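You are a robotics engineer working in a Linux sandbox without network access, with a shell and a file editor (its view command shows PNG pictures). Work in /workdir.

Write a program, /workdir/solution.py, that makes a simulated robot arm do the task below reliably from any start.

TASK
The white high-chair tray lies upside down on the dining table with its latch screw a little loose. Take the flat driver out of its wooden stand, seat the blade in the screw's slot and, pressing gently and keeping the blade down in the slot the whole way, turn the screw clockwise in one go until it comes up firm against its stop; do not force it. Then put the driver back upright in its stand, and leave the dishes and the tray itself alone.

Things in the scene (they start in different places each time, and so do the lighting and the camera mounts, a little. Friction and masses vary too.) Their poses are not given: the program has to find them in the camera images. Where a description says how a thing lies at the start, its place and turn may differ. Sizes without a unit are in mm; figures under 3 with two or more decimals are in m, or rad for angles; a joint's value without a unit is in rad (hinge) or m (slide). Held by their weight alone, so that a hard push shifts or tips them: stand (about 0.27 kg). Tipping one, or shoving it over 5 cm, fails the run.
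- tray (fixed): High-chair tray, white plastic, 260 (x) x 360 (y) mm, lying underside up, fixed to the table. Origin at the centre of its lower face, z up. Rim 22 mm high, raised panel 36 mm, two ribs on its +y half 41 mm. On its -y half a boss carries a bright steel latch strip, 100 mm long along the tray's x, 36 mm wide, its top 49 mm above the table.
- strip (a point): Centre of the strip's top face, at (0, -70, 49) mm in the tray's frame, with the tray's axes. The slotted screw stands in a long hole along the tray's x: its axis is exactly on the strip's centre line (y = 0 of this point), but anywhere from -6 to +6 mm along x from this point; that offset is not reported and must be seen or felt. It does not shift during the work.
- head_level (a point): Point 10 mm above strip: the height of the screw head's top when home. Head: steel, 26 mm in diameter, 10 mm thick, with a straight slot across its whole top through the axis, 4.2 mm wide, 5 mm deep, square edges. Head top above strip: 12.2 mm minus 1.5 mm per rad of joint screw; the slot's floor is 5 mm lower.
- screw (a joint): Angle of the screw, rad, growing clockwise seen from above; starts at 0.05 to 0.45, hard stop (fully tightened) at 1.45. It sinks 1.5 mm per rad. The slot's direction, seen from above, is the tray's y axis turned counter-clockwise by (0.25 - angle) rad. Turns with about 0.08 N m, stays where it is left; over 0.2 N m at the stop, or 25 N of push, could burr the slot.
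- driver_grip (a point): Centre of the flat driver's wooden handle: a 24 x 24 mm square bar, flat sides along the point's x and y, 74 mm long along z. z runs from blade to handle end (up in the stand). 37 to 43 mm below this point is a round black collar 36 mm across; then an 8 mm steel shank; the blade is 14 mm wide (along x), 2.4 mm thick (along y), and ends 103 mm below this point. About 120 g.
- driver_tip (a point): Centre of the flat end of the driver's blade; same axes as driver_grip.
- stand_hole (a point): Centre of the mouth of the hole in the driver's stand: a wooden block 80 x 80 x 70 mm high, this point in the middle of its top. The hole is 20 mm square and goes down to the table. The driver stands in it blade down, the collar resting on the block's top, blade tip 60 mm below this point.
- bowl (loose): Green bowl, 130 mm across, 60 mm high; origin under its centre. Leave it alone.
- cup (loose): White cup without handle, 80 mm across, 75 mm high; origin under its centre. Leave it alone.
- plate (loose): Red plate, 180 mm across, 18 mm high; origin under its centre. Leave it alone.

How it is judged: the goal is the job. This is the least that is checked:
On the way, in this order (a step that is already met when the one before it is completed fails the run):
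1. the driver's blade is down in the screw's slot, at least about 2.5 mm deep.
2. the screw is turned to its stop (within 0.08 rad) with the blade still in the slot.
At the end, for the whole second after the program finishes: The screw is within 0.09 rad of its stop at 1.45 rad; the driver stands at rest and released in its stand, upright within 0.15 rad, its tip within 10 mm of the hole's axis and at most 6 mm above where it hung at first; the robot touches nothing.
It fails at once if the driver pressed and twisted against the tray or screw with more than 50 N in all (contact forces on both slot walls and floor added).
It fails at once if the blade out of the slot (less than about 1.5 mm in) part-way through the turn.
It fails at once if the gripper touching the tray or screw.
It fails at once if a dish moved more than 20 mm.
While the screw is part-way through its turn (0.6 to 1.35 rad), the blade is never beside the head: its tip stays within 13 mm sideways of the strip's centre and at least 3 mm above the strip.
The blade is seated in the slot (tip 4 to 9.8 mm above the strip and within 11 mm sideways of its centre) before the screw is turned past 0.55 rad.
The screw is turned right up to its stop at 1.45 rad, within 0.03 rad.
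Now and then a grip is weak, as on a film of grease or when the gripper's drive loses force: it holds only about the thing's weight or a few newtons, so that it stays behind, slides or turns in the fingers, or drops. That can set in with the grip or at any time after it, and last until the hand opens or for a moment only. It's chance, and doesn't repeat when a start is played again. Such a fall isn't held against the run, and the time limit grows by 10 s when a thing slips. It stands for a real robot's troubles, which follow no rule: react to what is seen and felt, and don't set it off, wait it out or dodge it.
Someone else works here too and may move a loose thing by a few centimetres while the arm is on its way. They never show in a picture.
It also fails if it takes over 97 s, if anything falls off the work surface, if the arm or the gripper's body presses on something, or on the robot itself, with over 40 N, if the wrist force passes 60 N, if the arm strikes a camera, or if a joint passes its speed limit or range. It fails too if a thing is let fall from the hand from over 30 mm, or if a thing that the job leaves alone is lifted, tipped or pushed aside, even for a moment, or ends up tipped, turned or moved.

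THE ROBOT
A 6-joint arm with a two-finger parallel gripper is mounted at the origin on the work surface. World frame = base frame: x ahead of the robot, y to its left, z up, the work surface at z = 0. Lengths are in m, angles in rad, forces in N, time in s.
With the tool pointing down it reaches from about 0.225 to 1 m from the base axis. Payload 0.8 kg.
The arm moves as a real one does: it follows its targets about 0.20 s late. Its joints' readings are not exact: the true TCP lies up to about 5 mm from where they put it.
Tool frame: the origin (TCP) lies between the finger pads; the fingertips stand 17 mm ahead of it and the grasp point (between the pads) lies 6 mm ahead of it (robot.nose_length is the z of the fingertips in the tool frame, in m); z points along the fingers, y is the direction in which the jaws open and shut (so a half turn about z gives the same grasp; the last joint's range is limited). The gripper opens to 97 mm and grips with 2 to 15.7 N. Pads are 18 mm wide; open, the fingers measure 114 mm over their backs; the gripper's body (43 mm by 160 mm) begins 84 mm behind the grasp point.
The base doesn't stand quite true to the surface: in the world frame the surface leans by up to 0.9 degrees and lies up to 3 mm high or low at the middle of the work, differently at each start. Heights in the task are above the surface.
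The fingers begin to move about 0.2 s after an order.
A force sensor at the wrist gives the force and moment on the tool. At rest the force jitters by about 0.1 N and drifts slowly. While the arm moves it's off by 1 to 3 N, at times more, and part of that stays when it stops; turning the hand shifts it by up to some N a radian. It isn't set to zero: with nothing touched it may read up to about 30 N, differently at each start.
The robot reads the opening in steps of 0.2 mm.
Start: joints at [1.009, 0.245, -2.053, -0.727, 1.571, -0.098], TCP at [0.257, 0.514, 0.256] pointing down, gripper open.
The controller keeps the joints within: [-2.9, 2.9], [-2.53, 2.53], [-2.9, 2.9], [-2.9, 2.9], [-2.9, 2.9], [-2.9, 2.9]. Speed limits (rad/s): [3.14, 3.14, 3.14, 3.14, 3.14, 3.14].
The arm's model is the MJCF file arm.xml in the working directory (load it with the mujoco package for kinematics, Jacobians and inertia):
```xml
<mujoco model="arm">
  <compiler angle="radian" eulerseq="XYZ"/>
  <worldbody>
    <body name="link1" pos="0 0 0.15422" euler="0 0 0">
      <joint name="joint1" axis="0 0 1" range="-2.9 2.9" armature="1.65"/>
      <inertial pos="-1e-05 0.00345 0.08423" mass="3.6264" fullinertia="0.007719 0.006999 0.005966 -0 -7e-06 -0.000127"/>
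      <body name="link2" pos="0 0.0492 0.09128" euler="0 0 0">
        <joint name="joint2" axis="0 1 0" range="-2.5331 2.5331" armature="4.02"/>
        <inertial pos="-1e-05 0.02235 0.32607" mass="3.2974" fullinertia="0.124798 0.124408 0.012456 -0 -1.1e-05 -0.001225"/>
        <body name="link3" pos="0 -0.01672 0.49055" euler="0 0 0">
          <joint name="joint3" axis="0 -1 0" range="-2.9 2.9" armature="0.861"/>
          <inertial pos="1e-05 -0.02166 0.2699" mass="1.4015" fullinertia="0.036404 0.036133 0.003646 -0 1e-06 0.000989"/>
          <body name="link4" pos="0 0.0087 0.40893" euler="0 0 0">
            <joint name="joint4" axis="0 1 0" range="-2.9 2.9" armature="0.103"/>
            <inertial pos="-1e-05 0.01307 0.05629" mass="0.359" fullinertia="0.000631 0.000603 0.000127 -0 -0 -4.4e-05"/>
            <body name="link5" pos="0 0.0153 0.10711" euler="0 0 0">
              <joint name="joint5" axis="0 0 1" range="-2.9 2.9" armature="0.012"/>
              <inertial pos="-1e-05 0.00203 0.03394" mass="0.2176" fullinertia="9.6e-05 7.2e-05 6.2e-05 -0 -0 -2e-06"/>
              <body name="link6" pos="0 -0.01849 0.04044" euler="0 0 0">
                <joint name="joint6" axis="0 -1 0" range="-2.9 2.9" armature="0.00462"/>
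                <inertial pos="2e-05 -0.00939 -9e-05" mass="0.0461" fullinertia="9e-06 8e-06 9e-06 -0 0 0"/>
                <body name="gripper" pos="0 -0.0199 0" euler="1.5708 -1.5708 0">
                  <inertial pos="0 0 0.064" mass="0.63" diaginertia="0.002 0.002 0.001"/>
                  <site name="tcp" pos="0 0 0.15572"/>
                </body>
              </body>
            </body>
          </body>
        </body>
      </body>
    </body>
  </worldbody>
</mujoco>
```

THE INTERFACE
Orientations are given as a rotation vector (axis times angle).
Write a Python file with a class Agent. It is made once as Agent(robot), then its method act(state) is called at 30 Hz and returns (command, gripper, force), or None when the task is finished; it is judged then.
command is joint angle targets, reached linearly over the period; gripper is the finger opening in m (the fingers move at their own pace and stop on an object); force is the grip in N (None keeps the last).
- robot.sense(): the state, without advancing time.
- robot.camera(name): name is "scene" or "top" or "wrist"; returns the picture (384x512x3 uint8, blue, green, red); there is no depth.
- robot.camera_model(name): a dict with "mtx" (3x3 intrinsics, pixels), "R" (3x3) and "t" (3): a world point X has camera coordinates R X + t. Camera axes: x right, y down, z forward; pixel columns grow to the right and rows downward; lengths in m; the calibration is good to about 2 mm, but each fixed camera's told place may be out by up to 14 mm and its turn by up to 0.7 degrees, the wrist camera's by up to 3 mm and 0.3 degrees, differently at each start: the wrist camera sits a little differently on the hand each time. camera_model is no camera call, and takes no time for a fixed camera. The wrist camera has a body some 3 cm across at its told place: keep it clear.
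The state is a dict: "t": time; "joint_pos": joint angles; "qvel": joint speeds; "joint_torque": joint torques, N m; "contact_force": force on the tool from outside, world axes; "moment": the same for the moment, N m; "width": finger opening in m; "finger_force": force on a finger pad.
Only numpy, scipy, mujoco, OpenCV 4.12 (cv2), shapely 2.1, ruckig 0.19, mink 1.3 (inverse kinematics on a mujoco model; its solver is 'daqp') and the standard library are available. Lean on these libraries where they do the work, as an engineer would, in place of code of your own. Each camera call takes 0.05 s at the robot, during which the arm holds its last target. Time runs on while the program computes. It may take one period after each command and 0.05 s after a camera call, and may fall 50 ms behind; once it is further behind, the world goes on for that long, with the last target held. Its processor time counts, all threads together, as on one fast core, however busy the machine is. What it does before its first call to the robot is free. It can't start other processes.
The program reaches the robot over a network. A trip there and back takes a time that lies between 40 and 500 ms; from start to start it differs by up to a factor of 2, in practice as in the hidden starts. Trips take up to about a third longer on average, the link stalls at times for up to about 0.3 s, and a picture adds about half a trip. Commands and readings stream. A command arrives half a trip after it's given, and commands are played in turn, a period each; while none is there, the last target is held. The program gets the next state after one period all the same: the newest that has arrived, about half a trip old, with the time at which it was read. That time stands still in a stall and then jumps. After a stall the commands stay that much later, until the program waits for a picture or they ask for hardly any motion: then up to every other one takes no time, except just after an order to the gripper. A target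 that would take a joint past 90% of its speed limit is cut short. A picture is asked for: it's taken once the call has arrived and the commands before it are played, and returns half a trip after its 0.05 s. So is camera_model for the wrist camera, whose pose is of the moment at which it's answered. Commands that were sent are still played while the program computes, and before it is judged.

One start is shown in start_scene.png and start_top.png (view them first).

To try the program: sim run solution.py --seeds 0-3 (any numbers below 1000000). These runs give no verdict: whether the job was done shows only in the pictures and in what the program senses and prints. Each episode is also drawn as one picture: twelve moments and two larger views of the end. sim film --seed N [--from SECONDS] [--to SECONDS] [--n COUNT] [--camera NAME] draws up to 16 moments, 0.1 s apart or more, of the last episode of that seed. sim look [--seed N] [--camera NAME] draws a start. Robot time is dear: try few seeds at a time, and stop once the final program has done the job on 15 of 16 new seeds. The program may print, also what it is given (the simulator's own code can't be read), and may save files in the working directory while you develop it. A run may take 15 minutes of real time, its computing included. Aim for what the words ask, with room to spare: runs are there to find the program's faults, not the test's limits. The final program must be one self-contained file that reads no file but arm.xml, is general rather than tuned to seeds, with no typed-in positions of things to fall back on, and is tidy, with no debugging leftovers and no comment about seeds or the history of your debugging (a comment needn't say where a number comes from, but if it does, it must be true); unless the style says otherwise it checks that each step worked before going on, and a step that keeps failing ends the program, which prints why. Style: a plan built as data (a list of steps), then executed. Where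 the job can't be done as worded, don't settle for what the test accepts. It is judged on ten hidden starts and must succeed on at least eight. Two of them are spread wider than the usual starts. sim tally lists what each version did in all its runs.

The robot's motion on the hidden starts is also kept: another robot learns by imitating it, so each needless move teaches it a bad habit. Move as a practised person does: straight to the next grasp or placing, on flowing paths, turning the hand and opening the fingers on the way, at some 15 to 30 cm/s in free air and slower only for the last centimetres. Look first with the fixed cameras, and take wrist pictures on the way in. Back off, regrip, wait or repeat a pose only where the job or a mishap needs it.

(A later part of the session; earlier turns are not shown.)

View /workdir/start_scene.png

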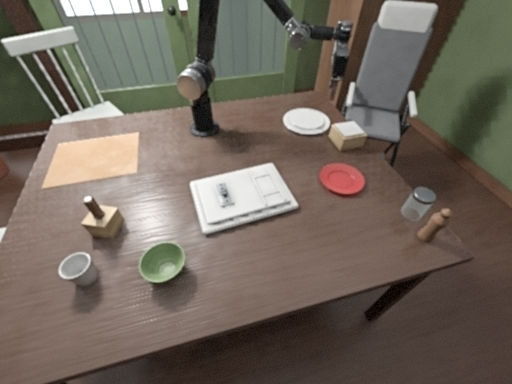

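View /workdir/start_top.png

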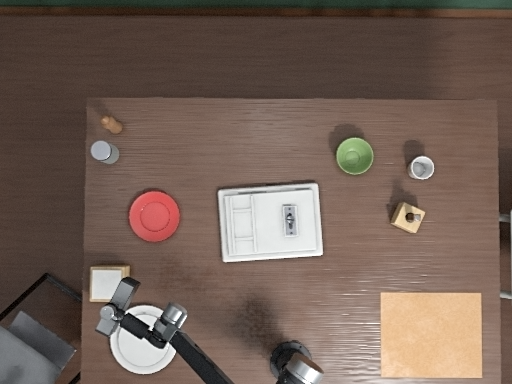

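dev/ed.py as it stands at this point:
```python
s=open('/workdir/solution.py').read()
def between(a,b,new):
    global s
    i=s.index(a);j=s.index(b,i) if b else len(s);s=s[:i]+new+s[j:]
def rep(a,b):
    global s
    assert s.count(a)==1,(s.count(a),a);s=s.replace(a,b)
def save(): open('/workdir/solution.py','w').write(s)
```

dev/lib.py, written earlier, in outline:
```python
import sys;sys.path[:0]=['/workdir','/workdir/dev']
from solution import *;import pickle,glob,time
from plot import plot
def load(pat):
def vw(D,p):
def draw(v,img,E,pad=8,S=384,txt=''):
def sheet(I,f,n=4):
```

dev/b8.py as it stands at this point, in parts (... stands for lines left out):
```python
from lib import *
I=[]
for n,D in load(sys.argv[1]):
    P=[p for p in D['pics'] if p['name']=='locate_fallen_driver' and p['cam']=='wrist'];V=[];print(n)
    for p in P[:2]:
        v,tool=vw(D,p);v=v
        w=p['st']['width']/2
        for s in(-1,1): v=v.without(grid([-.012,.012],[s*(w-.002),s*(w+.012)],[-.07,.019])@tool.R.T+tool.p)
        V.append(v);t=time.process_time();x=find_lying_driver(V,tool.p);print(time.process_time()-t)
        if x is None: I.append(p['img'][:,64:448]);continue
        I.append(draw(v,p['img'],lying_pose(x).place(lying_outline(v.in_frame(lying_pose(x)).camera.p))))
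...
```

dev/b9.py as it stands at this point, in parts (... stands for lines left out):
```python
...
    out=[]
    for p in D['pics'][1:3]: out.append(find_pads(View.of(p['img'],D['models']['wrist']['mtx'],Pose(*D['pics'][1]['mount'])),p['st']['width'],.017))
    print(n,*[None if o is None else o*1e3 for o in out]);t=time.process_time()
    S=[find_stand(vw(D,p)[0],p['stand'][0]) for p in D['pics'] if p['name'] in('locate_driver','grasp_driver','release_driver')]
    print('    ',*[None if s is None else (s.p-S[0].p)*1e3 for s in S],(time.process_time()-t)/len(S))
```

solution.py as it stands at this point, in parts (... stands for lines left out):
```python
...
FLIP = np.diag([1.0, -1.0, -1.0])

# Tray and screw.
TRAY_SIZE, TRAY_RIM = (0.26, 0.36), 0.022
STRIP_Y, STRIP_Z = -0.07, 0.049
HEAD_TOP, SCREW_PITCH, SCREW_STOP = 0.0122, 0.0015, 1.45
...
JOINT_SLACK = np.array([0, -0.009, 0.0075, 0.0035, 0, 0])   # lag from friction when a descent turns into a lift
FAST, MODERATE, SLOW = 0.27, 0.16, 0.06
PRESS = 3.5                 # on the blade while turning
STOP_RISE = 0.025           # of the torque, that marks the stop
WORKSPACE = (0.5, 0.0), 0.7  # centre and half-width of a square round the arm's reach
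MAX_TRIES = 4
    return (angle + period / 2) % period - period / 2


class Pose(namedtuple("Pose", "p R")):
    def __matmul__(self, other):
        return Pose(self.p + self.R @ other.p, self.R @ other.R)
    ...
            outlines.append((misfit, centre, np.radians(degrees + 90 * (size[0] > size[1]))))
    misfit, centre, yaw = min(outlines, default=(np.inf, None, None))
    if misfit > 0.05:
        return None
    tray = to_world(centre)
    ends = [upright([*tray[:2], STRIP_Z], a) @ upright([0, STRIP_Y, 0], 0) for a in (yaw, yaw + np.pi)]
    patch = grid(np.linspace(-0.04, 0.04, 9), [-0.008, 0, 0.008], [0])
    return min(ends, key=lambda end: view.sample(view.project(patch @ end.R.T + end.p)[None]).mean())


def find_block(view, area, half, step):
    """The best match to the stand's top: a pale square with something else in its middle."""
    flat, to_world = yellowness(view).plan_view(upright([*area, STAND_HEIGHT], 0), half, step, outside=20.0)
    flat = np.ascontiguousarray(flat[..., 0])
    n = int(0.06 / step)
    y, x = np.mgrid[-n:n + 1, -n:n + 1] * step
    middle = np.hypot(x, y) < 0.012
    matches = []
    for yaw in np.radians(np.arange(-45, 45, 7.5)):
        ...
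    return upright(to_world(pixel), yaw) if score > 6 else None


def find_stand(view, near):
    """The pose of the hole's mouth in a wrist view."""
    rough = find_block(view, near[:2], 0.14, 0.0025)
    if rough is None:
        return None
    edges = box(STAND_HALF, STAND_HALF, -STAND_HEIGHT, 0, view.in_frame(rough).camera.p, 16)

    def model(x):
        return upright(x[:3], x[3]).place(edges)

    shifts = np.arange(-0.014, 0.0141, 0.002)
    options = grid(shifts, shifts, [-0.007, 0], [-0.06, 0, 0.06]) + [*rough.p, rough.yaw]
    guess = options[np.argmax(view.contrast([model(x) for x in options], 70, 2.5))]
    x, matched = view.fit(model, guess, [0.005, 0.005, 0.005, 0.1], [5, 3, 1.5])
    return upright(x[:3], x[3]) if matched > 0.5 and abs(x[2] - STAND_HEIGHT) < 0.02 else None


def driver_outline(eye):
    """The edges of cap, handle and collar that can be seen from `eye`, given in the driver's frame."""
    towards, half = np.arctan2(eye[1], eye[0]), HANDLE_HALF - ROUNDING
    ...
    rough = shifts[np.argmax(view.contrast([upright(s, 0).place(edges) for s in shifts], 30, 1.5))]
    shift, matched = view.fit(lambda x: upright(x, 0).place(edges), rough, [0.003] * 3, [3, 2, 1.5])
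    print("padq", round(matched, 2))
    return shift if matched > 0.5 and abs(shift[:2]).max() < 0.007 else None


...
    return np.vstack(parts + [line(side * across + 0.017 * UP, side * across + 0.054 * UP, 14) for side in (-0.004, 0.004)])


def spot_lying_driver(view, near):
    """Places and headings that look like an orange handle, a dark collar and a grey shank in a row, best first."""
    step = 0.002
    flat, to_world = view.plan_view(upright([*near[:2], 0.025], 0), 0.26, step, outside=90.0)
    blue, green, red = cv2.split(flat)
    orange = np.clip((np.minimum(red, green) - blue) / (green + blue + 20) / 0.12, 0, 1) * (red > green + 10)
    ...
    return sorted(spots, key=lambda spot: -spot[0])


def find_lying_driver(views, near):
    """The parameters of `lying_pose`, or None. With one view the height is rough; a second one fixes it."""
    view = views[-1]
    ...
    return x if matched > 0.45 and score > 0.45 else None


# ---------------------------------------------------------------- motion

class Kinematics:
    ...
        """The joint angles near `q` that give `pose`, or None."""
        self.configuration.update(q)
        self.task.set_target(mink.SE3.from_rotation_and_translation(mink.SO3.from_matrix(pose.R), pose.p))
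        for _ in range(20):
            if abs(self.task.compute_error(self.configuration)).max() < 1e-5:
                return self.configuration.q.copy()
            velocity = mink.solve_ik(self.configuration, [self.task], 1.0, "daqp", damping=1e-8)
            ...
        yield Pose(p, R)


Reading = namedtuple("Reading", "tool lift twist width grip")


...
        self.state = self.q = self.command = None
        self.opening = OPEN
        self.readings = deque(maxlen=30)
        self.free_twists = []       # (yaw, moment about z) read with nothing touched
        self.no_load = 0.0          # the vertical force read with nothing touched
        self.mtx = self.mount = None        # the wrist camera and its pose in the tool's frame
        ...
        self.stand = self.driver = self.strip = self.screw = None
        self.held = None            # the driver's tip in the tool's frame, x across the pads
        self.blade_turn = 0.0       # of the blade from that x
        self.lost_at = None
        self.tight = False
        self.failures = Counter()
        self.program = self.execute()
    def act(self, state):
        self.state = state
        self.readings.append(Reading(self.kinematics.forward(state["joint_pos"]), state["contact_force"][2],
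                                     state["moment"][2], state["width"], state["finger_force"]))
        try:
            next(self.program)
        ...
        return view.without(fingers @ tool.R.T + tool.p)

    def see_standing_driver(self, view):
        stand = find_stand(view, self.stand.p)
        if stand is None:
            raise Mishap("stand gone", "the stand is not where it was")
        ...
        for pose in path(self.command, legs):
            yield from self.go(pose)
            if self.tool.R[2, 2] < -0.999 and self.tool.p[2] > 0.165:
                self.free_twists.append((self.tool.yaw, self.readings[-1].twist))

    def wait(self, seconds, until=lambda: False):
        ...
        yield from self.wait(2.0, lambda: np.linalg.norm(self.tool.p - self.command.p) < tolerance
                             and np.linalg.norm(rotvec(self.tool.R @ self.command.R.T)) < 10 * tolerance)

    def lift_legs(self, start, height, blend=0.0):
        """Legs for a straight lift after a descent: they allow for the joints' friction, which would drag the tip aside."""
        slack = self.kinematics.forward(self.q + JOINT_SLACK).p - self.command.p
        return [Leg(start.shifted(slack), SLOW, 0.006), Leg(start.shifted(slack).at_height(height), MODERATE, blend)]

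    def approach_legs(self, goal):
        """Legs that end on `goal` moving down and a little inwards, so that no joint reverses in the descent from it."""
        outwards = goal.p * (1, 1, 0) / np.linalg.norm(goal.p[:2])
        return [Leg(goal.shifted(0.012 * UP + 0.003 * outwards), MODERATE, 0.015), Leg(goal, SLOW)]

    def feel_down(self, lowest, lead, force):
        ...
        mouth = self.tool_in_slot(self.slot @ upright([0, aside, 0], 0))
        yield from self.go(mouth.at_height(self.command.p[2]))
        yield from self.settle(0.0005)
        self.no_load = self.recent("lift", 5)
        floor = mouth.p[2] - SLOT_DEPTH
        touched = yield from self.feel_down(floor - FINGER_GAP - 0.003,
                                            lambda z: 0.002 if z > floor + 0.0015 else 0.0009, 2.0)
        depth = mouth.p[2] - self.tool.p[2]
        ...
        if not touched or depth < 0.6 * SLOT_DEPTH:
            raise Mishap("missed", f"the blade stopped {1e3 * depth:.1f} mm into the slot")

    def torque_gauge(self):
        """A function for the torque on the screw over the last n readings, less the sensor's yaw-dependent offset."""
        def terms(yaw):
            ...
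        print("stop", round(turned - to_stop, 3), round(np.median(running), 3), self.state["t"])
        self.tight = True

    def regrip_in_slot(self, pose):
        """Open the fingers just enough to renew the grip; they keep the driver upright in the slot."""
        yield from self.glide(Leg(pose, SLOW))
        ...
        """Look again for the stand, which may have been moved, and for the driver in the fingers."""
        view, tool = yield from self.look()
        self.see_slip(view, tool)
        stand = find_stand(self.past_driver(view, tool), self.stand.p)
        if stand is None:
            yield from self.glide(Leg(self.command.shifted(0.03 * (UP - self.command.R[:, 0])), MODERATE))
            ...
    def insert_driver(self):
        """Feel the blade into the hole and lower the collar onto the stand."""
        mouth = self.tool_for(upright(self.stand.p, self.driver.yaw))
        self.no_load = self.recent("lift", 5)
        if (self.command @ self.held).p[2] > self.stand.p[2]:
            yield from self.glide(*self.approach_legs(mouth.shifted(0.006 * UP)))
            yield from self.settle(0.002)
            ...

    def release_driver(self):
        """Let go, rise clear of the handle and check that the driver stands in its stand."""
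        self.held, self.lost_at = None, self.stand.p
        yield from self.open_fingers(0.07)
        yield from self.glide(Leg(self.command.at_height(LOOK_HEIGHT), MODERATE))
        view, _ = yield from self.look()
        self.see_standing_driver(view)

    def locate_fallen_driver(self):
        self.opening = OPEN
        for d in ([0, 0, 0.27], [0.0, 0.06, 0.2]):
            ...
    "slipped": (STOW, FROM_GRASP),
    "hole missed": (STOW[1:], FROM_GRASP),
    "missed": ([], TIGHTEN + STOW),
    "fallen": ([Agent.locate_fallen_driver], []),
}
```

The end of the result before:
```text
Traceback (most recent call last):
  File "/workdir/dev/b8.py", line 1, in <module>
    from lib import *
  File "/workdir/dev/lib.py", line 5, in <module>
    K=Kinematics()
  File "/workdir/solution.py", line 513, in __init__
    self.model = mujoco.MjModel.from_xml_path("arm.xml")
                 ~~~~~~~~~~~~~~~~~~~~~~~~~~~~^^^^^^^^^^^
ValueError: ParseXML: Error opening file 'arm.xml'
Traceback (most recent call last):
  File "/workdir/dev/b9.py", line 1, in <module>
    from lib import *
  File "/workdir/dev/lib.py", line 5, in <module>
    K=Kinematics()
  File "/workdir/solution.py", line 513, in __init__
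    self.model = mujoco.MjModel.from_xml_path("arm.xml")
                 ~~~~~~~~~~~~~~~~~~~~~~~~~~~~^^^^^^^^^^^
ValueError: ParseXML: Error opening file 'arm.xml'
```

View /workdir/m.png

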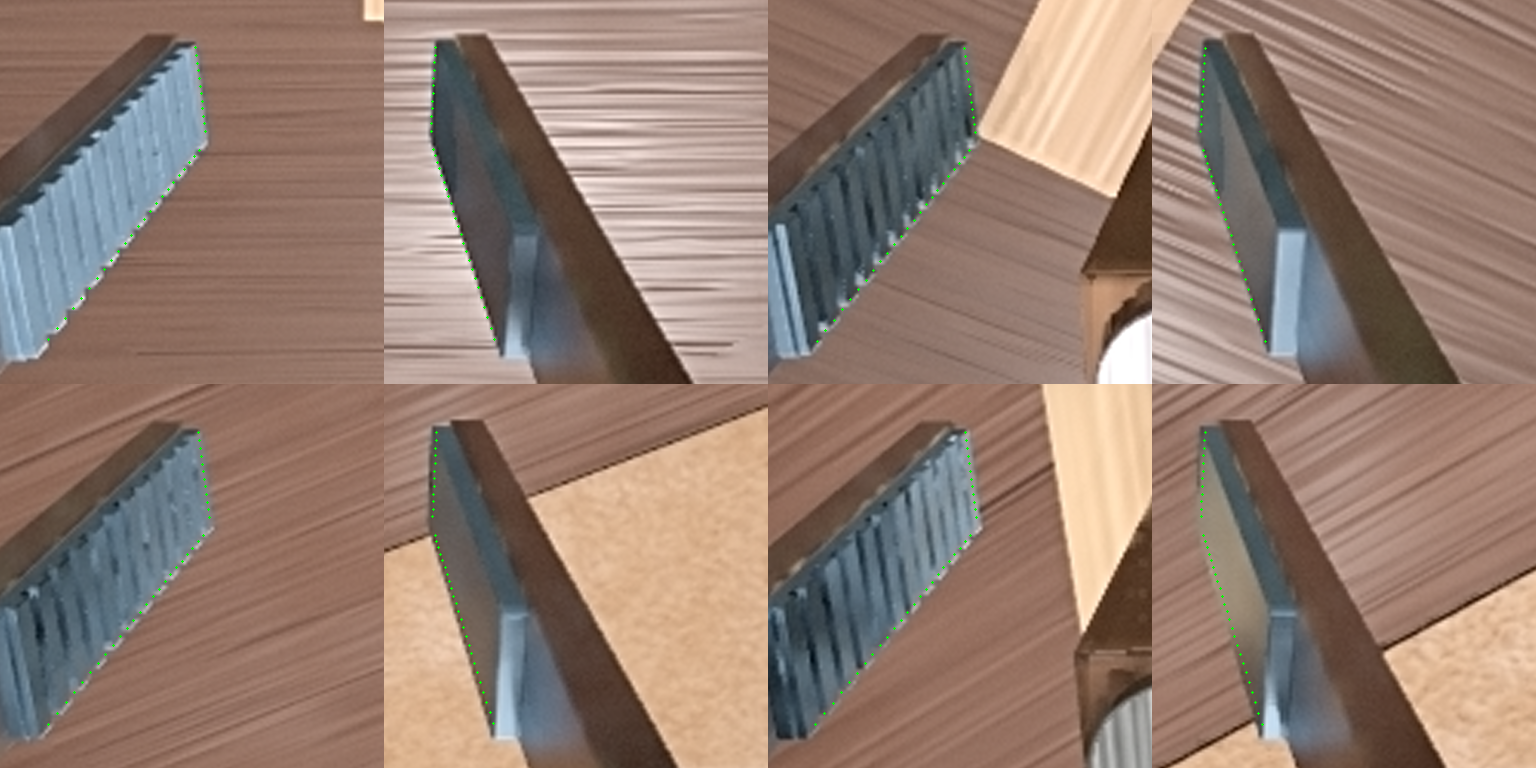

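```bash
cd /workdir; python dev/b8.py d_; python dev/b9.py a_ b_ d_ | paste - - - -
```

View /workdir/m.png

```text
d_109226
lying 1.14 [ 0.44 -0.26  0.01  4.76  0.1  -0.05] 0.69
lying 0.8 [ 0.44 -0.26  0.02  4.78  0.13  0.22] 0.76
0.702505978
lying 1.19 [ 0.44 -0.26  0.02  4.74  0.13 -0.04] 0.75
lying 0.86 [ 0.44 -0.26  0.02  4.77  0.13  0.23] 0.68
0.694101217
d_113817
lying 1.42 [ 0.61 -0.13  0.03  4.01  0.1  -0.02] 0.73
lying 0.81 [ 0.61 -0.11  0.08  4.12  0.21  0.18] 0.56
0.760592269
lying 1.46 [ 0.61 -0.13  0.05  4.04  0.06 -0.03] 0.75
lying 0.86 [ 0.61 -0.12  0.06  3.97  0.16 -0.08] 0.48
0.8277701549999996
d_113940
lying 0.95 [ 0.4  -0.22  0.02  6.06  0.06  0.03] 0.7
lying 0.92 [ 0.4  -0.22  0.02  6.06  0.06  0.03] 0.74
0.5678186299999997
lying 0.81 [ 0.38 -0.2   0.02  1.24 -0.07 -0.1 ] 0.31
lying 0.8 [ 0.53 -0.31  0.08  3.55  0.42 -0.11] 0.27
0.6068290109999994
d_77005
lying 1.26 [ 0.48 -0.27  0.04  4.4   0.33  0.09] 0.78
lying 0.9 [ 0.65 -0.14  0.08  3.18  0.32  0.03] 0.42
0.5466806469999996
lying 1.28 [ 0.48 -0.27  0.04  4.46  0.45  0.08] 0.74
lying 0.88 [ 0.41 -0.34  0.05  2.89  0.54 -0.08] 0.34
0.6125248110000001
d_98211
lying 1.24 [ 0.55 -0.12  0.02  5.13  0.1   0.14] 0.74
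lying 0.98 [ 0.57 -0.18  0.06  1.62  0.66 -0.02] 0.51
0.7092439940000004
lying 0.92 [ 0.57 -0.16  0.05  1.67 -0.1  -0.05] 0.37
lying 0.81 [ 0.53 -0.1   0.04  4.63 -0.47  0.08] 0.34
0.9524100719999993
padq 1.0	padq 0.89	a_104781 [-0.78  0.28 -1.07] [-0.78  0.25 -0.16]	     [0. 0. 0.] [-0.   -0.34 -0.59] [-1.05 -0.54  0.25] 0.11002375900000001
padq 0.9	padq 0.81	a_127845 [-2.71 -2.03 -2.68] [-2.52 -1.93 -3.7 ]	     [0. 0. 0.] [-0.65  0.02 -0.68] [-2.08  0.45  0.84] 0.10832698966666669
padq 0.99	padq 0.97	a_80702 [-3.57  0.54 -1.91] [-3.15  0.39 -2.56]	     [0. 0. 0.] [ 0.36 -0.04  0.21] [ 0.44 -0.06  1.11] 0.12008468200000004
padq 0.97	padq 0.97	a_86900 [-1.03  0.33 -4.43] [-0.6   0.35 -5.95]	     [0. 0. 0.] [ 0.33 -0.01 -0.32] [-2.11  0.42  0.41] 0.1000264483333333
padq 0.93	padq 0.76	b_101378 [ 2.22  0.98 -2.05] [ 1.81  0.73 -2.44]	     [0. 0. 0.] [ 0.67 -0.66 -0.04] [ 0.71 -0.94  0.8 ] 0.0851625183333334
padq 0.94	padq 0.79	b_59953 [-1.38 -0.71 -4.29] [-1.99 -1.06 -2.55]	     [0. 0. 0.] [0.46 0.78 0.14] [-0.24  0.99  0.54] 0.10202361133333342
padq 0.99	padq 0.99	b_65304 [-1.81  1.12 -4.55] [-1.57  1.07 -5.48]	     [0. 0. 0.] [ 0.2   0.3  -0.49] [-0.16  0.52  0.33] 0.09648698433333343
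padq 0.99	padq 0.56	b_87746 [-1.53 -0.67 -3.55] [ 3.97  3.9  -2.45]	     [0. 0. 0.] [ 0.21  0.43 -0.26] [-0.16  0.83  0.41] 0.09655413266666664
padq 0.96	padq 0.86	d_109226 [-3.58  1.15 -1.07] [-3.83  0.91 -2.06]	     [0. 0. 0.] [-0.01  0.85 -0.12] 0.10741874600000001
padq 1.0	padq 0.89	d_113817 [-1.21  1.66 -4.02] [-0.59  1.8  -5.28]	     [0. 0. 0.] [-0.4   0.12 -0.11] 0.09520175699999989
padq 0.99	padq 0.97	d_113940 [-1.38  1.31 -2.94] [-1.12  1.17 -3.4 ]	     [0. 0. 0.] [-0.43 -0.01 -0.12] 0.09779357950000023
padq 0.97	padq 0.97	d_77005 [-2.82 -1.7  -2.14] [-2.71 -1.73 -2.99]	     [0. 0. 0.] [-0.63 -0.4   0.26] 0.08849288450000037
padq 1.0	padq 0.94	d_98211 [-0.55 -0.3  -4.08] [-0.24 -0.35 -4.79]	     [0. 0. 0.] [ 8.28  1.18 -0.54] 0.09329253949999972
```

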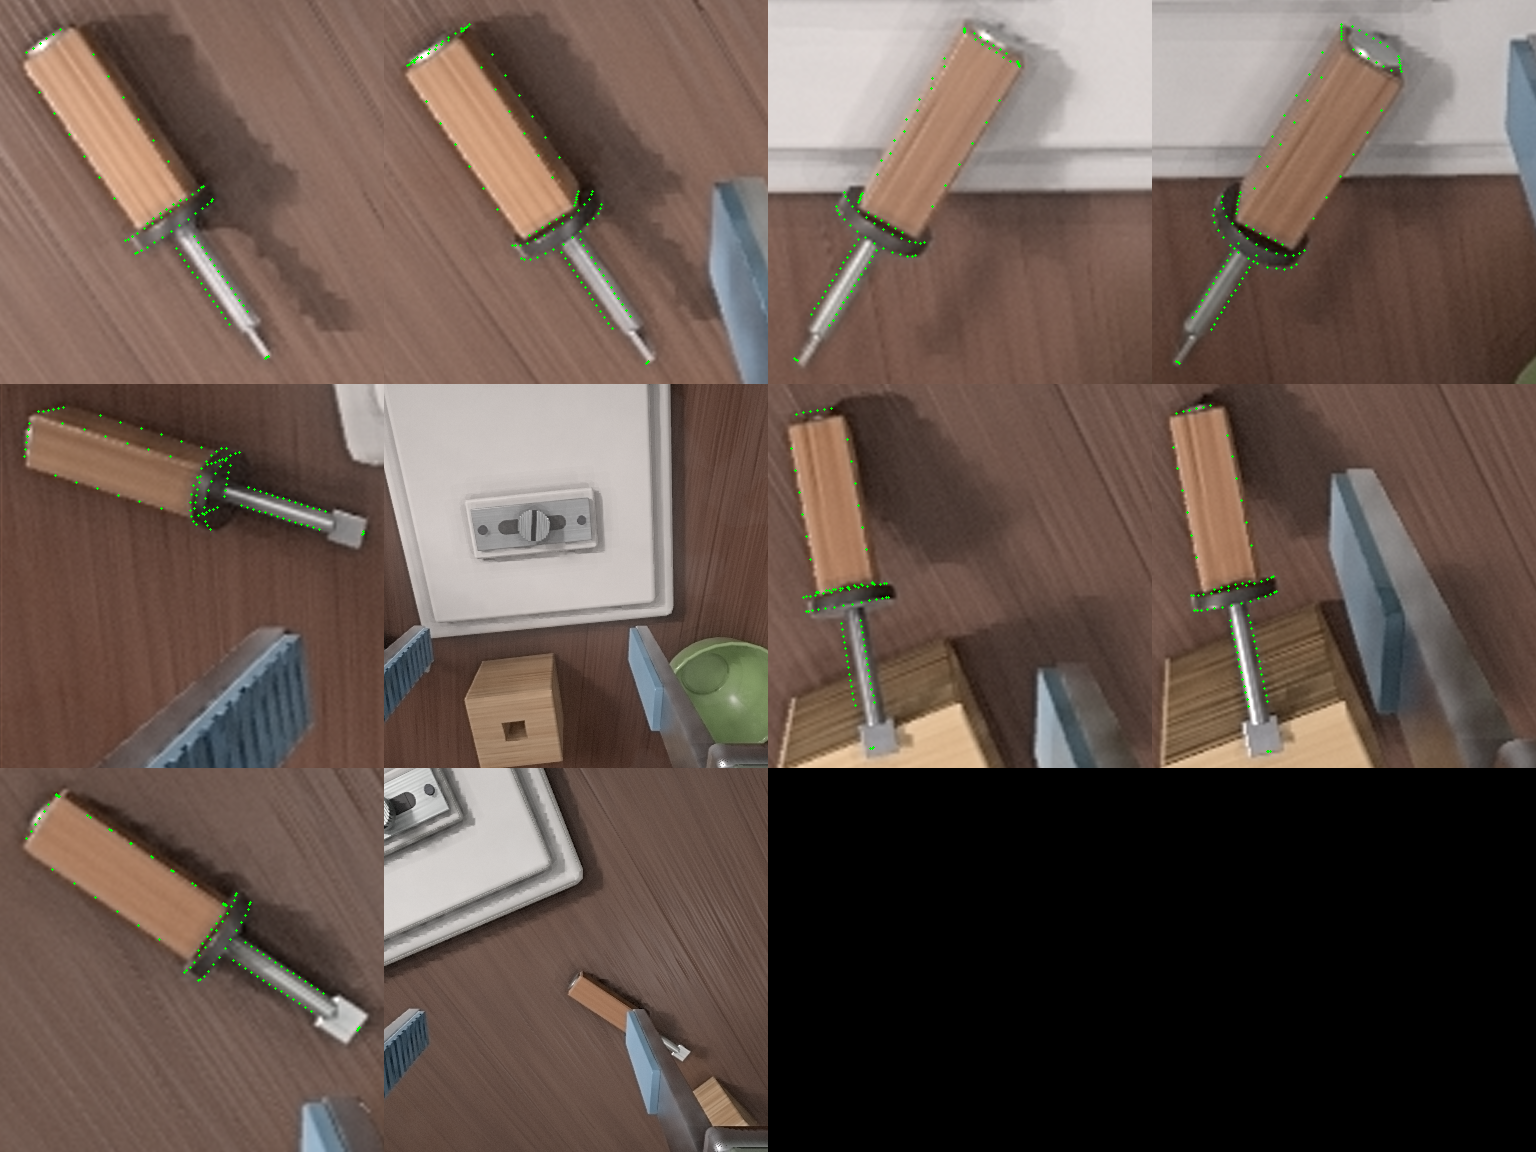

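```bash
cd /workdir; cat > dev/edit3.py <<'E'
from ed import *
between('def find_stand(','def driver_outline','''def find_stand(view, last):
    """The pose of the hole's mouth in a wrist view, at or near the pose `last`."""
    rough = find_block(view, last.p[:2], 0.14, 0.0025) or last
    edges = box(STAND_HALF, STAND_HALF, -STAND_HEIGHT, 0, view.in_frame(rough).camera.p, 16)

    def model(x):
        return upright(x[:3], x[3]).place(edges)

    shifts = np.arange(-0.014, 0.0141, 0.002)
    options = grid(shifts, shifts, [-0.007, 0], [-0.06, 0, 0.06]) + [*rough.p, rough.yaw]
    guesses = [options[np.argmax(view.contrast([model(x) for x in options], 70, 2.5))],
               [*last.p, rough.yaw + wrap(last.yaw - rough.yaw, np.pi / 2)]]
    x, matched = max((view.fit(model, guess, [0.005, 0.005, 0.005, 0.1], [5, 3, 1.5]) for guess in guesses),
                     key=lambda fit: fit[1])
    print("standq", round(matched, 2))
    return upright(x[:3], x[3]) if matched > 0.6 and abs(x[2] - STAND_HEIGHT) < 0.02 else None


''')
rep("matched > 0.5 and abs(shift[:2])","matched > 0.7 and abs(shift[:2])")
between('def find_lying_driver','# ---------------------------------------------------------------- motion','''def hues(view):
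    """The view in colour ratios with only a little brightness, which subdues shadows and highlights."""
    blue, green, red = cv2.split(view.image)
    image = cv2.merge([250 * (red - blue) / (red + blue + 30), 300 * (green - blue) / (green + blue + 30),
                       40 * np.log(green + 20)])
    return View(image, view.mtx, view.camera, view.free)


def find_lying_driver(views, near, half):
    """The parameters of `lying_pose`, or None. With one view the height is rough; a second one fixes it."""
    spots = spot_lying_driver(views[-1], near, half)
    eye, views = views[-1].camera.p, [hues(view) for view in views]
    for _, heading, collar in spots[:4]:
        ray = (collar - eye) / (collar - eye)[2]
        options = np.array([[*(collar + (z - collar[2]) * ray + rz(heading) @ (ahead, 0, 0)), heading + swing, rise, 0]
                            for z, rise, swing, ahead in grid(np.arange(0.01, 0.075, 0.005), np.arange(-0.4, 0.65, 0.12),
                                                              [-0.08, -0.03, 0.03, 0.08], [-0.003, 0, 0.003])])
        outlines = [lying_outline(view.in_frame(lying_pose([*collar, heading, 0, 0])).camera.p) for view in views]
        poses = [lying_pose(x) for x in options]
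        scores = sum(view.contrast([pose.place(edges) for pose in poses], 50, 2.0) for view, edges in zip(views, outlines))
        sights = [(view, lambda x, edges=edges: lying_pose(x).place(edges)) for view, edges in zip(views, outlines)]
        x, matched = fit_edges(sights, options[np.argmax(scores)], [0.004, 0.004, 0.006, 0.1, 0.1, 0.1], [5, 4, 3, 2, 1.5])
        print("lying", round(_, 2), (x * 1e3).round(1), round(matched, 2))
        if matched > 0.55:
            return x
    return None


def obstacle_height(points, strip, stand):
    """The height of table, tray, screw or stand under each point, with a margin round them."""
    x, y, _ = ((points - strip.p) @ strip.R).T
    on_tray = (abs(x) < TRAY_SIZE[0] / 2 + 0.005) & (abs(y + STRIP_Y) < TRAY_SIZE[1] / 2 + 0.005)
    on_stand = abs((points - stand.p) @ stand.R)[:, :2].max(axis=1) < STAND_HALF + 0.003
    return np.select([np.hypot(x, y) < 0.024, (abs(x) < 0.06) & (abs(y) < 0.028), on_tray & (y > -STRIP_Y), on_tray, on_stand],
                     [strip.p[2] + HEAD_TOP, strip.p[2], strip.p[2] - STRIP_Z + TRAY_RIBS,
                      strip.p[2] - STRIP_Z + TRAY_PANEL, stand.p[2]], stand.p[2] - STAND_HEIGHT)


''')
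rep("def spot_lying_driver(view, near):","def spot_lying_driver(view, near, half):")
rep("0), 0.26, step, outside=90.0)","0), half, step, outside=90.0)")
rep("TRAY_SIZE, TRAY_RIM = (0.26, 0.36), 0.022","TRAY_SIZE, TRAY_RIM, TRAY_PANEL, TRAY_RIBS = (0.26, 0.36), 0.022, 0.036, 0.041")
rep("find_stand(view, self.stand.p)","find_stand(view, self.stand)")
rep("find_stand(self.past_driver(view, tool), self.stand.p)","find_stand(self.past_driver(view, tool), self.stand)")
rep("        for _ in range(20):\n            if abs(self.task","        for _ in range(40):\n            if abs(self.task")
rep('''        return None


Leg =''','''        return None

    def solve(self, pose):
        """Joint angles for `pose` with the elbow up and the wrist unflipped, wherever the arm is now; or None."""
        base = np.arctan2(pose.p[1], pose.p[0])
        q = self.inverse(pose, np.array([base, 0.4, -2.1, -0.9, np.pi / 2, np.clip(wrap(base - pose.yaw), -2.7, 2.7)]))
        return q if q is not None and abs(q).max() < 2.85 else None

    def wrist_height(self, q):
        self.forward(q)
        return self.data.body("link4").xpos[2]


Leg =''')
rep('Reading = namedtuple("Reading", "tool lift twist width grip")','Reading = namedtuple("Reading", "tool lift moment width grip")')
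rep('state["moment"][2], state["width"]','state["moment"], state["width"]')
rep("self.free_twists = []       # (yaw, moment about z) read with nothing touched","self.free_readings = []     # taken with the hand pointing down and nothing touched")
rep("self.free_twists.append((self.tool.yaw, self.readings[-1].twist))","self.free_readings.append(self.readings[-1])")
rep("        self.lost_at = None\n","        self.lost_at = self.lying = None\n")
between("    def lift_legs","    def approach_legs",'''    def swing(self, pose):
        """Move to `pose` in joint space, for the large turns of the hand high above the table."""
        goal = self.kinematics.solve(pose)
        if goal is None:
            raise Mishap("fatal", "the pose is out of reach")
        limits, profile = ruckig.InputParameter(6), ruckig.Trajectory(6)
        limits.current_position, limits.target_position = self.q, goal
        limits.max_velocity = [0.5, 0.5, 0.6, 1.0, 1.0, 1.6]
        limits.max_acceleration, limits.max_jerk = 2.5 * np.array(limits.max_velocity), [12.0] * 6
        limits.synchronization = ruckig.Synchronization.Phase
        ruckig.Ruckig(6).calculate(limits, profile)
        for t in np.arange(DT, profile.duration + DT, DT):
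            self.q = np.array(profile.at_time(min(t, profile.duration))[0])
            yield from self.go(self.kinematics.forward(self.q))

    def lift_legs(self, start, height, blend=0.0):
        """Legs for a straight lift after a descent: they allow for the joints' friction, which would drag the tip aside."""
        taut = self.kinematics.forward(self.q + JOINT_SLACK) @ self.command.inverse() @ start
        return [Leg(taut, SLOW, 0.008), Leg(taut.at_height(height), MODERATE, blend)]

''')
rep('''        outwards = goal.p * (1, 1, 0) / np.linalg.norm(goal.p[:2])
        return [Leg(goal.shifted(0.012 * UP + 0.003 * outwards)''','''        return [Leg(goal.shifted(0.012 * UP + 0.003 * outwards(goal.p))''')
rep('''class Pose(''','''def outwards(point):
    """The level direction from the arm's base to `point`."""
    return point * (1, 1, 0) / np.linalg.norm(point[:2])


class Pose(''')
between("    def torque_gauge","    def regrip_in_slot",'''    def moment_gauge(self):
        """A function for the mean moment on the tool over the last n readings, less the sensor's yaw-dependent offset."""
        def terms(readings):
            return np.array([(1.0, np.cos(r.tool.yaw), np.sin(r.tool.yaw)) for r in readings])

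        def moment(n):
            readings = list(self.readings)[-n:]
            return np.mean([r.moment for r in readings] - terms(readings) @ offset, axis=0)

        offset = np.linalg.lstsq(terms(self.free_readings), [r.moment for r in self.free_readings], rcond=1e-3)[0]
        return moment

    def turn_screw(self):
        """Turn clockwise, following the screw down and yielding to side loads, until the torque rises at the stop."""
        moment, start, axis = self.moment_gauge(), self.command, self.slot.p
        take_up = BLADE_PLAY + WIND_UP
        to_stop = SCREW_STOP - self.screw[1] + take_up
        turn = speed = sure = 0.0
        shift = -PRESS_SKID * outwards(axis)
        running, regrips = [], 0
        while True:
            turned = turn - wrap(self.tool.yaw - self.command.yaw)
            if self.grip_is_firm():
                sure = turned
            else:
                regrips += 1
                if regrips >= MAX_TRIES:
                    raise Mishap("fatal", "the grip keeps giving way")
                print(f"{self.state['t']:.1f} s, turn_screw: the grip gives way; gripping again with the blade in the slot")
                turn, speed = max(sure - 0.1, 0.0), 0.0
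                yield from self.regrip_in_slot(start.turned(-turn, axis).shifted(shift))
                continue
            if take_up + 0.05 < turned < to_stop - 0.1:
                running.append(moment(1)[2])
            if len(running) == 6 and np.mean(running) < 0.3 * RUNNING_TORQUE:
                raise Mishap("missed", "the blade turns without taking the screw along")
            if turned > to_stop - 0.1 and moment(3)[2] > np.median(running[-30:] or RUNNING_TORQUE) + STOP_RISE:
                break
            if turned > to_stop + 0.2:
                raise Mishap("missed", "the stop is not felt")
            speed = min(speed + 1.5 * DT, np.clip(3 * (to_stop - 0.02 - turn), 0.05, 0.6))
            turn += speed * DT
            sink = SCREW_PITCH * speed * (turn > take_up and self.push() < 3 * PRESS) + 0.0004 * np.clip(PRESS - self.push(), 0, 4)
            side_load = np.cross(UP, moment(3)) / SENSOR_LEVER
            shift = shift + DT * (0.0002 * side_load - sink * UP)
            shift[:2] = np.clip(shift[:2], -0.003, 0.003)
            yield from self.go(start.turned(-turn, axis).shifted(shift))
        print("stop", round(turned - to_stop, 3), round(np.median(running), 3), self.state["t"], shift * 1e3)
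        self.tight = True

''')
rep('''        self.no_load = self.recent("lift", 5)
        floor =''','''        self.no_load = self.recent("lift", 5)
        self.free_readings += self.readings
        floor =''')
rep("STOP_RISE =","PRESS_SKID = 0.0007         # the arm gives this much outwards when it presses down\nSENSOR_LEVER = 0.26         # from the blade's tip to the point that the moments are read about\nSTOP_RISE =")
between("    def locate_fallen_driver","FETCH = [",'''    def look_past_fingers(self):
        """A view with the open fingers masked out."""
        view, tool = yield from self.look(0.001)
        for side in (-1, 1):
            finger = grid([-0.012, 0.012], side * (self.state["width"] / 2 + np.array([-0.002, 0.012])),
                          [-0.07, self.robot.nose_length + 0.002])
            view = view.without(finger @ tool.R.T + tool.p)
        return view

    def locate_fallen_driver(self):
        """Search round the place of the fall, then look again from close above the driver."""
        self.opening = OPEN
        yield from self.glide(Leg(self.command.at_height(max(self.command.p[2], LOOK_HEIGHT))))
        for offset in ((0, 0), (0, 0.14), (-0.14, 0), (0, -0.14), (0.14, 0)):
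            place = self.lost_at[:2] + offset
            place *= max(1, 0.3 / np.linalg.norm(place))
            yield from self.swing(pointing_down([*place, 0.28], np.arctan2(place[1], place[0])))
            first = yield from self.look_past_fingers()
            lying = find_lying_driver([first], place, 0.26)
            if lying is not None:
                break
        else:
            raise Mishap("left behind", "no fallen driver is seen")
        if self.screw is None and np.linalg.norm(lying[:2] - self.strip.p[:2]) < 0.22:
            yield from self.swing(pointing_down([*self.strip.p[:2], LOOK_HEIGHT], self.strip.yaw))
            self.strip = find_strip((yield from self.look_past_fingers()), self.strip) or self.strip
        base = np.arctan2(lying[1], lying[0])
        yield from self.swing(pointing_down([*lying[:2], 0.18], base - np.clip(wrap(base - lying[3]), -2.7, 2.7)))
        second = yield from self.look_past_fingers()
        lying = find_lying_driver([first, second], lying, 0.1)
        if lying is None:
            raise Mishap("again", "the fallen driver is not seen from close by")
        self.stand = find_stand(second, self.stand) or find_stand(first, self.stand) or self.stand
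        self.lying = lying, second

    def plan_pick(self, lying):
        """A slanted grasp on the lying handle that clears its surroundings, and the driver's pose in that grasp.

        The slant lets the hand stand the driver upright afterwards without coming near the table.
        """
        fingers = grid([-0.009, 0, 0.009], [-0.035, -0.024, -0.013, 0.013, 0.024, 0.035],
                       self.robot.nose_length - np.array([0, 0.02, 0.04]))
        slant = np.clip(0.47 + 0.6 * lying[4], 0.4, 0.85)
        for tilt in (slant, slant - 0.15, slant - 0.3):
            for along, raised, swing in grid([0.108, 0.124, 0.09], [0.005, 0.009], [0, 0.18, -0.18, 0.35, -0.35]):
                driver = lying_pose([*lying[:5], 0])
                middle = (driver @ upright(along * UP, 0)).p
                driver = driver.turned(swing, middle)
                grasp = Pose(middle + raised * UP, rz(lying[3] + swing) @ rot([0, -tilt, 0]) @ FLIP) @ upright(-0.006 * UP, 0)
                points = fingers @ grasp.R.T + grasp.p
                if (points[:, 2] - obstacle_height(points, self.strip, self.stand)).min() < 0.003:
                    continue
                q = self.kinematics.solve(grasp)
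                if q is not None and abs(q[5]) < 2.78 and self.kinematics.wrist_height(q) > 0.09:
                    return grasp, grasp.inverse() @ driver
        raise Mishap("fatal", "the driver lies where the fingers cannot reach it safely")

    def pick_fallen_driver(self):
        """Grasp the lying driver by its handle, after a last look from the side, and raise it."""
        lying, earlier = self.lying
        grasp, _ = self.plan_pick(lying)
        self.opening = 0.052
        yield from self.swing(grasp @ upright(-0.1 * UP, 0))
        view = yield from self.look_past_fingers()
        closer = find_lying_driver([earlier, view], lying, 0.1)
        grasp, held = self.plan_pick(lying if closer is None else closer)
        yield from self.swing(grasp @ upright(-0.07 * UP, 0))
        yield from self.glide(Leg(grasp @ upright(-0.02 * UP, 0), MODERATE))
        yield from self.settle(0.0015)
        yield from self.glide(Leg(grasp, 0.025))
        yield from self.settle(0.0015)
        if not (yield from self.close_fingers()):
            yield from self.open_fingers(0.052)
            yield from self.glide(Leg(grasp @ upright(-0.07 * UP, 0), MODERATE))
            raise Mishap("fallen", "the grip on the fallen driver is not firm")
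        self.held = held
        yield from self.glide(Leg(grasp.shifted(0.02 * UP), SLOW, 0.008), Leg(grasp.at_height(0.23), MODERATE))

    def stand_driver_up(self):
        """With the slanted grasp, turn the driver upright, feel for the hole, lower it in and back away."""
        base = np.arctan2(self.stand.p[1], self.stand.p[0])
        mouth = self.tool_for(upright(self.stand.p, base + wrap(self.stand.yaw + np.pi / 4 - base, np.pi / 2)))
        yield from self.swing(mouth.shifted(0.09 * UP))
        top, margin = mouth.p[2], 0.009
        for x, y in sorted(grid(*[np.arange(-1, 2)] * 2), key=lambda cell: abs(cell).sum()):
            above = mouth.shifted(0.006 * self.stand.R @ (x, y, 0)).at_height(top + margin)
            clear = self.command.at_height(max(self.command.p[2], above.p[2]))
            yield from self.glide(Leg(clear, SLOW), Leg(above, MODERATE))
            yield from self.settle(0.001)
            self.no_load = self.recent("lift", 5)
            if not (yield from self.feel_down(top - margin - 0.005, lambda z: 0.004, 3.0)):
                break
            top, margin = self.tool.p[2], 0.005
            print("peck", x, y, top - mouth.p[2])
        else:
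            raise Mishap("fatal", "the hole is not found")
        seated = self.command.at_height(top - COLLAR_LOW + 0.004)
        camera_short = np.clip(0.105 - (seated @ self.mount).p[2], 0, 0.015)
        yield from self.glide(Leg(seated.shifted(camera_short * UP), SLOW))
        yield from self.settle(0.002)
        self.held, self.driver, self.lost_at = None, None, self.stand.p
        yield from self.open_fingers(0.07)
        away = self.command @ upright(-0.05 * UP, 0)
        yield from self.glide(Leg(away, MODERATE, 0.02), Leg(away.at_height(LOOK_HEIGHT + 0.02), MODERATE))


''')
rep('"fallen": ([Agent.locate_fallen_driver], []),','"fallen": ([Agent.locate_fallen_driver, Agent.pick_fallen_driver, Agent.stand_driver_up, Agent.locate_driver], FROM_GRASP),')
save()
E
(cd dev; python edit3.py); sed -i 's/find_lying_driver(V,tool.p)/find_lying_driver(V,tool.p,.26)/' dev/b8.py; python dev/b8.py d_
sed -i "s/p\['stand'\]\[0\]/Pose(*p['stand'])/" dev/b9.py; python dev/b9.py a_ b_ d_ | grep -v pad | tr '\n' ' ' | sed 's/ \([abd]_\)/\n\1/g'
cat > dev/b10.py <<'E'
from lib import *
for n,D in load('d_'):
    for p in D['pics']:
        if p['name']=='locate_fallen_driver' and p['cam']=='wrist':
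            v=vw(D,p)[0];s=find_stand(v,Pose(*p['stand']));print(n,s and (s.p-p['stand'][0])*1e3,s and find_standing_driver(v,s))
E
python dev/b10.py | paste - -
```

View /workdir/m.png

```text
d_109226
lying 1.14 [ 438.5 -258.1   22.2 4786.2   90.6  211.6] 0.76
0.680042898
lying 1.19 [ 436.7 -261.2   11.6 4788.3  156.   102.5] 0.86
0.789832058
d_113817
lying 1.42 [ 609.2 -129.4   39.6 4019.1  114.5  -30.5] 0.87
0.7264554730000001
lying 1.46 [ 610.  -128.    43.8 4015.7   86.8   -6.8] 0.77
0.7974370749999999
d_113940
lying 0.95 [ 400.2 -221.8   20.6 6052.6   53.4   45.2] 0.77
0.7263833330000002
lying 0.81 [ 379.5 -204.3   17.9 1294.7  -63.3  -55.8] 0.23
lying 0.8 [ 533.6 -304.4   82.8 3616.3  359.6  116.6] 0.19
lying 0.78 [ 385.7 -204.8   19.6 1257.   -80.9 -325.5] 0.3
lying 0.78 [ 607.2 -273.9   99.6 6419.1   64.7 -109.8] 0.25
1.4305826050000006
d_77005
lying 1.26 [ 477.4 -272.7   17.8 4411.5  148.1   74.6] 0.73
0.7132388870000002
lying 1.28 [ 481.8 -269.3   39.6 4435.7  366.5   48.3] 0.73
0.7463402639999996
d_98211
lying 1.24 [ 545.9 -118.2   20.4 5130.2   90.4  136.5] 0.85
0.7036557059999993
lying 0.92 [ 570.1 -174.5   33.7 1629.4 -363.6  -12.3] 0.33
lying 0.81 [ 530.  -120.5   16.6 4737.6   74.9   88.3] 0.29
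lying 0.77 [ 534.4 -119.1   33.  4836.9  149.  -137. ] 0.33
lying 0.74 [ 572.1 -228.6   13.8 1710.2 -445.9  -27.7] 0.36
1.4216700090000014
a_104781 [-0.78  0.28 -1.07] [-0.78  0.25 -0.16] standq 0.75 standq 0.69 standq 0.88      [0. 0. 0.] [-0.   -0.34 -0.59] [-1.05 -0.54  0.25] 0.12202314533333336
a_127845 [-2.71 -2.03 -2.68] [-2.52 -1.93 -3.7 ] standq 0.75 standq 0.69 standq 0.83      [0. 0. 0.] [-0.65  0.02 -0.68] [-2.08  0.45  0.84] 0.11984081933333335
a_80702 [-3.57  0.54 -1.91] [-3.15  0.39 -2.56] standq 0.83 standq 0.88 standq 0.84      [0. 0. 0.] [ 0.36 -0.04  0.21] [ 0.44 -0.06  1.11] 0.13029850099999996
a_86900 [-1.03  0.33 -4.43] [-0.6   0.35 -5.95] standq 0.79 standq 0.8 standq 0.82      [0. 0. 0.] [ 0.33 -0.02 -0.31] [-2.11  0.43  0.36] 0.10920933133333326
b_101378 [ 2.22  0.98 -2.05] [ 1.81  0.73 -2.44] standq 0.97 standq 0.9 standq 0.97      [0. 0. 0.] [ 0.67 -0.66 -0.04] [ 0.7  -0.94  0.79] 0.11570728766666664
b_59953 [-1.38 -0.71 -4.29] [-1.99 -1.06 -2.55] standq 0.94 standq 0.78 standq 0.92      [0. 0. 0.] [0.46 0.78 0.14] [-0.24  0.99  0.54] 0.1267088356666668
b_65304 [-1.81  1.12 -4.55] [-1.57  1.07 -5.48] standq 0.91 standq 0.66 standq 0.81      [0. 0. 0.] [ 0.15  0.31 -0.52] [-0.16  0.52  0.33] 0.1278212753333333
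b_87746 [-1.53 -0.67 -3.55] None standq 0.94 standq 0.79 standq 0.94      [0. 0. 0.] [ 0.21  0.44 -0.27] [-0.16  0.83  0.41] 0.11209850233333334
d_109226 [-3.58  1.15 -1.07] [-3.83  0.91 -2.06] standq 0.91 standq 0.89      [0. 0. 0.] [-0.01  0.85 -0.12] 0.11583104699999991
d_113817 [-1.21  1.66 -4.02] [-0.59  1.8  -5.28] standq 0.92 standq 0.88      [0. 0. 0.] [-0.4   0.12 -0.11] 0.11711608599999979
d_113940 [-1.38  1.31 -2.94] [-1.12  1.17 -3.4 ] standq 0.93 standq 0.79      [0. 0. 0.] [-0.41  0.01 -0.12] 0.11659158749999987
d_77005 [-2.82 -1.7  -2.14] [-2.71 -1.73 -2.99] standq 0.88 standq 0.76      [0. 0. 0.] [-0.58 -0.39  0.27] 0.11838293900000041
d_98211 [-0.55 -0.3  -4.08] [-0.24 -0.35 -4.79] standq 0.57 standq 0.88 standq 0.98	d_109226 [ 0.05 -1.29  0.27] None
standq 1.0	d_109226 [-2.44 -6.75 -6.8 ] None
standq 0.94	d_113817 [-1.1   1.15  1.38] None
standq 1.0	d_113817 [-1.2   1.21 -0.65] None
standq 0.98	d_113940 [-0.43  0.26 -0.85] None
standq 0.94	d_113940 [-0.54 -0.46 -1.92] None
standq 0.86	d_77005 [-7.95  0.17 -1.32] None
standq 0.65	d_77005 None None
standq 0.7	d_98211 [-1.1   0.84 -0.14] None
standq 0.56	d_98211 None None
Traceback (most recent call last):
  File "/workdir/dev/b9.py", line 7, in <module>
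    print('    ',*[None if s is None else (s.p-S[0].p)*1e3 for s in S],(time.process_time()-t)/len(S))
                                               ^^^^^^
AttributeError: 'NoneType' object has no attribute 'p'
```

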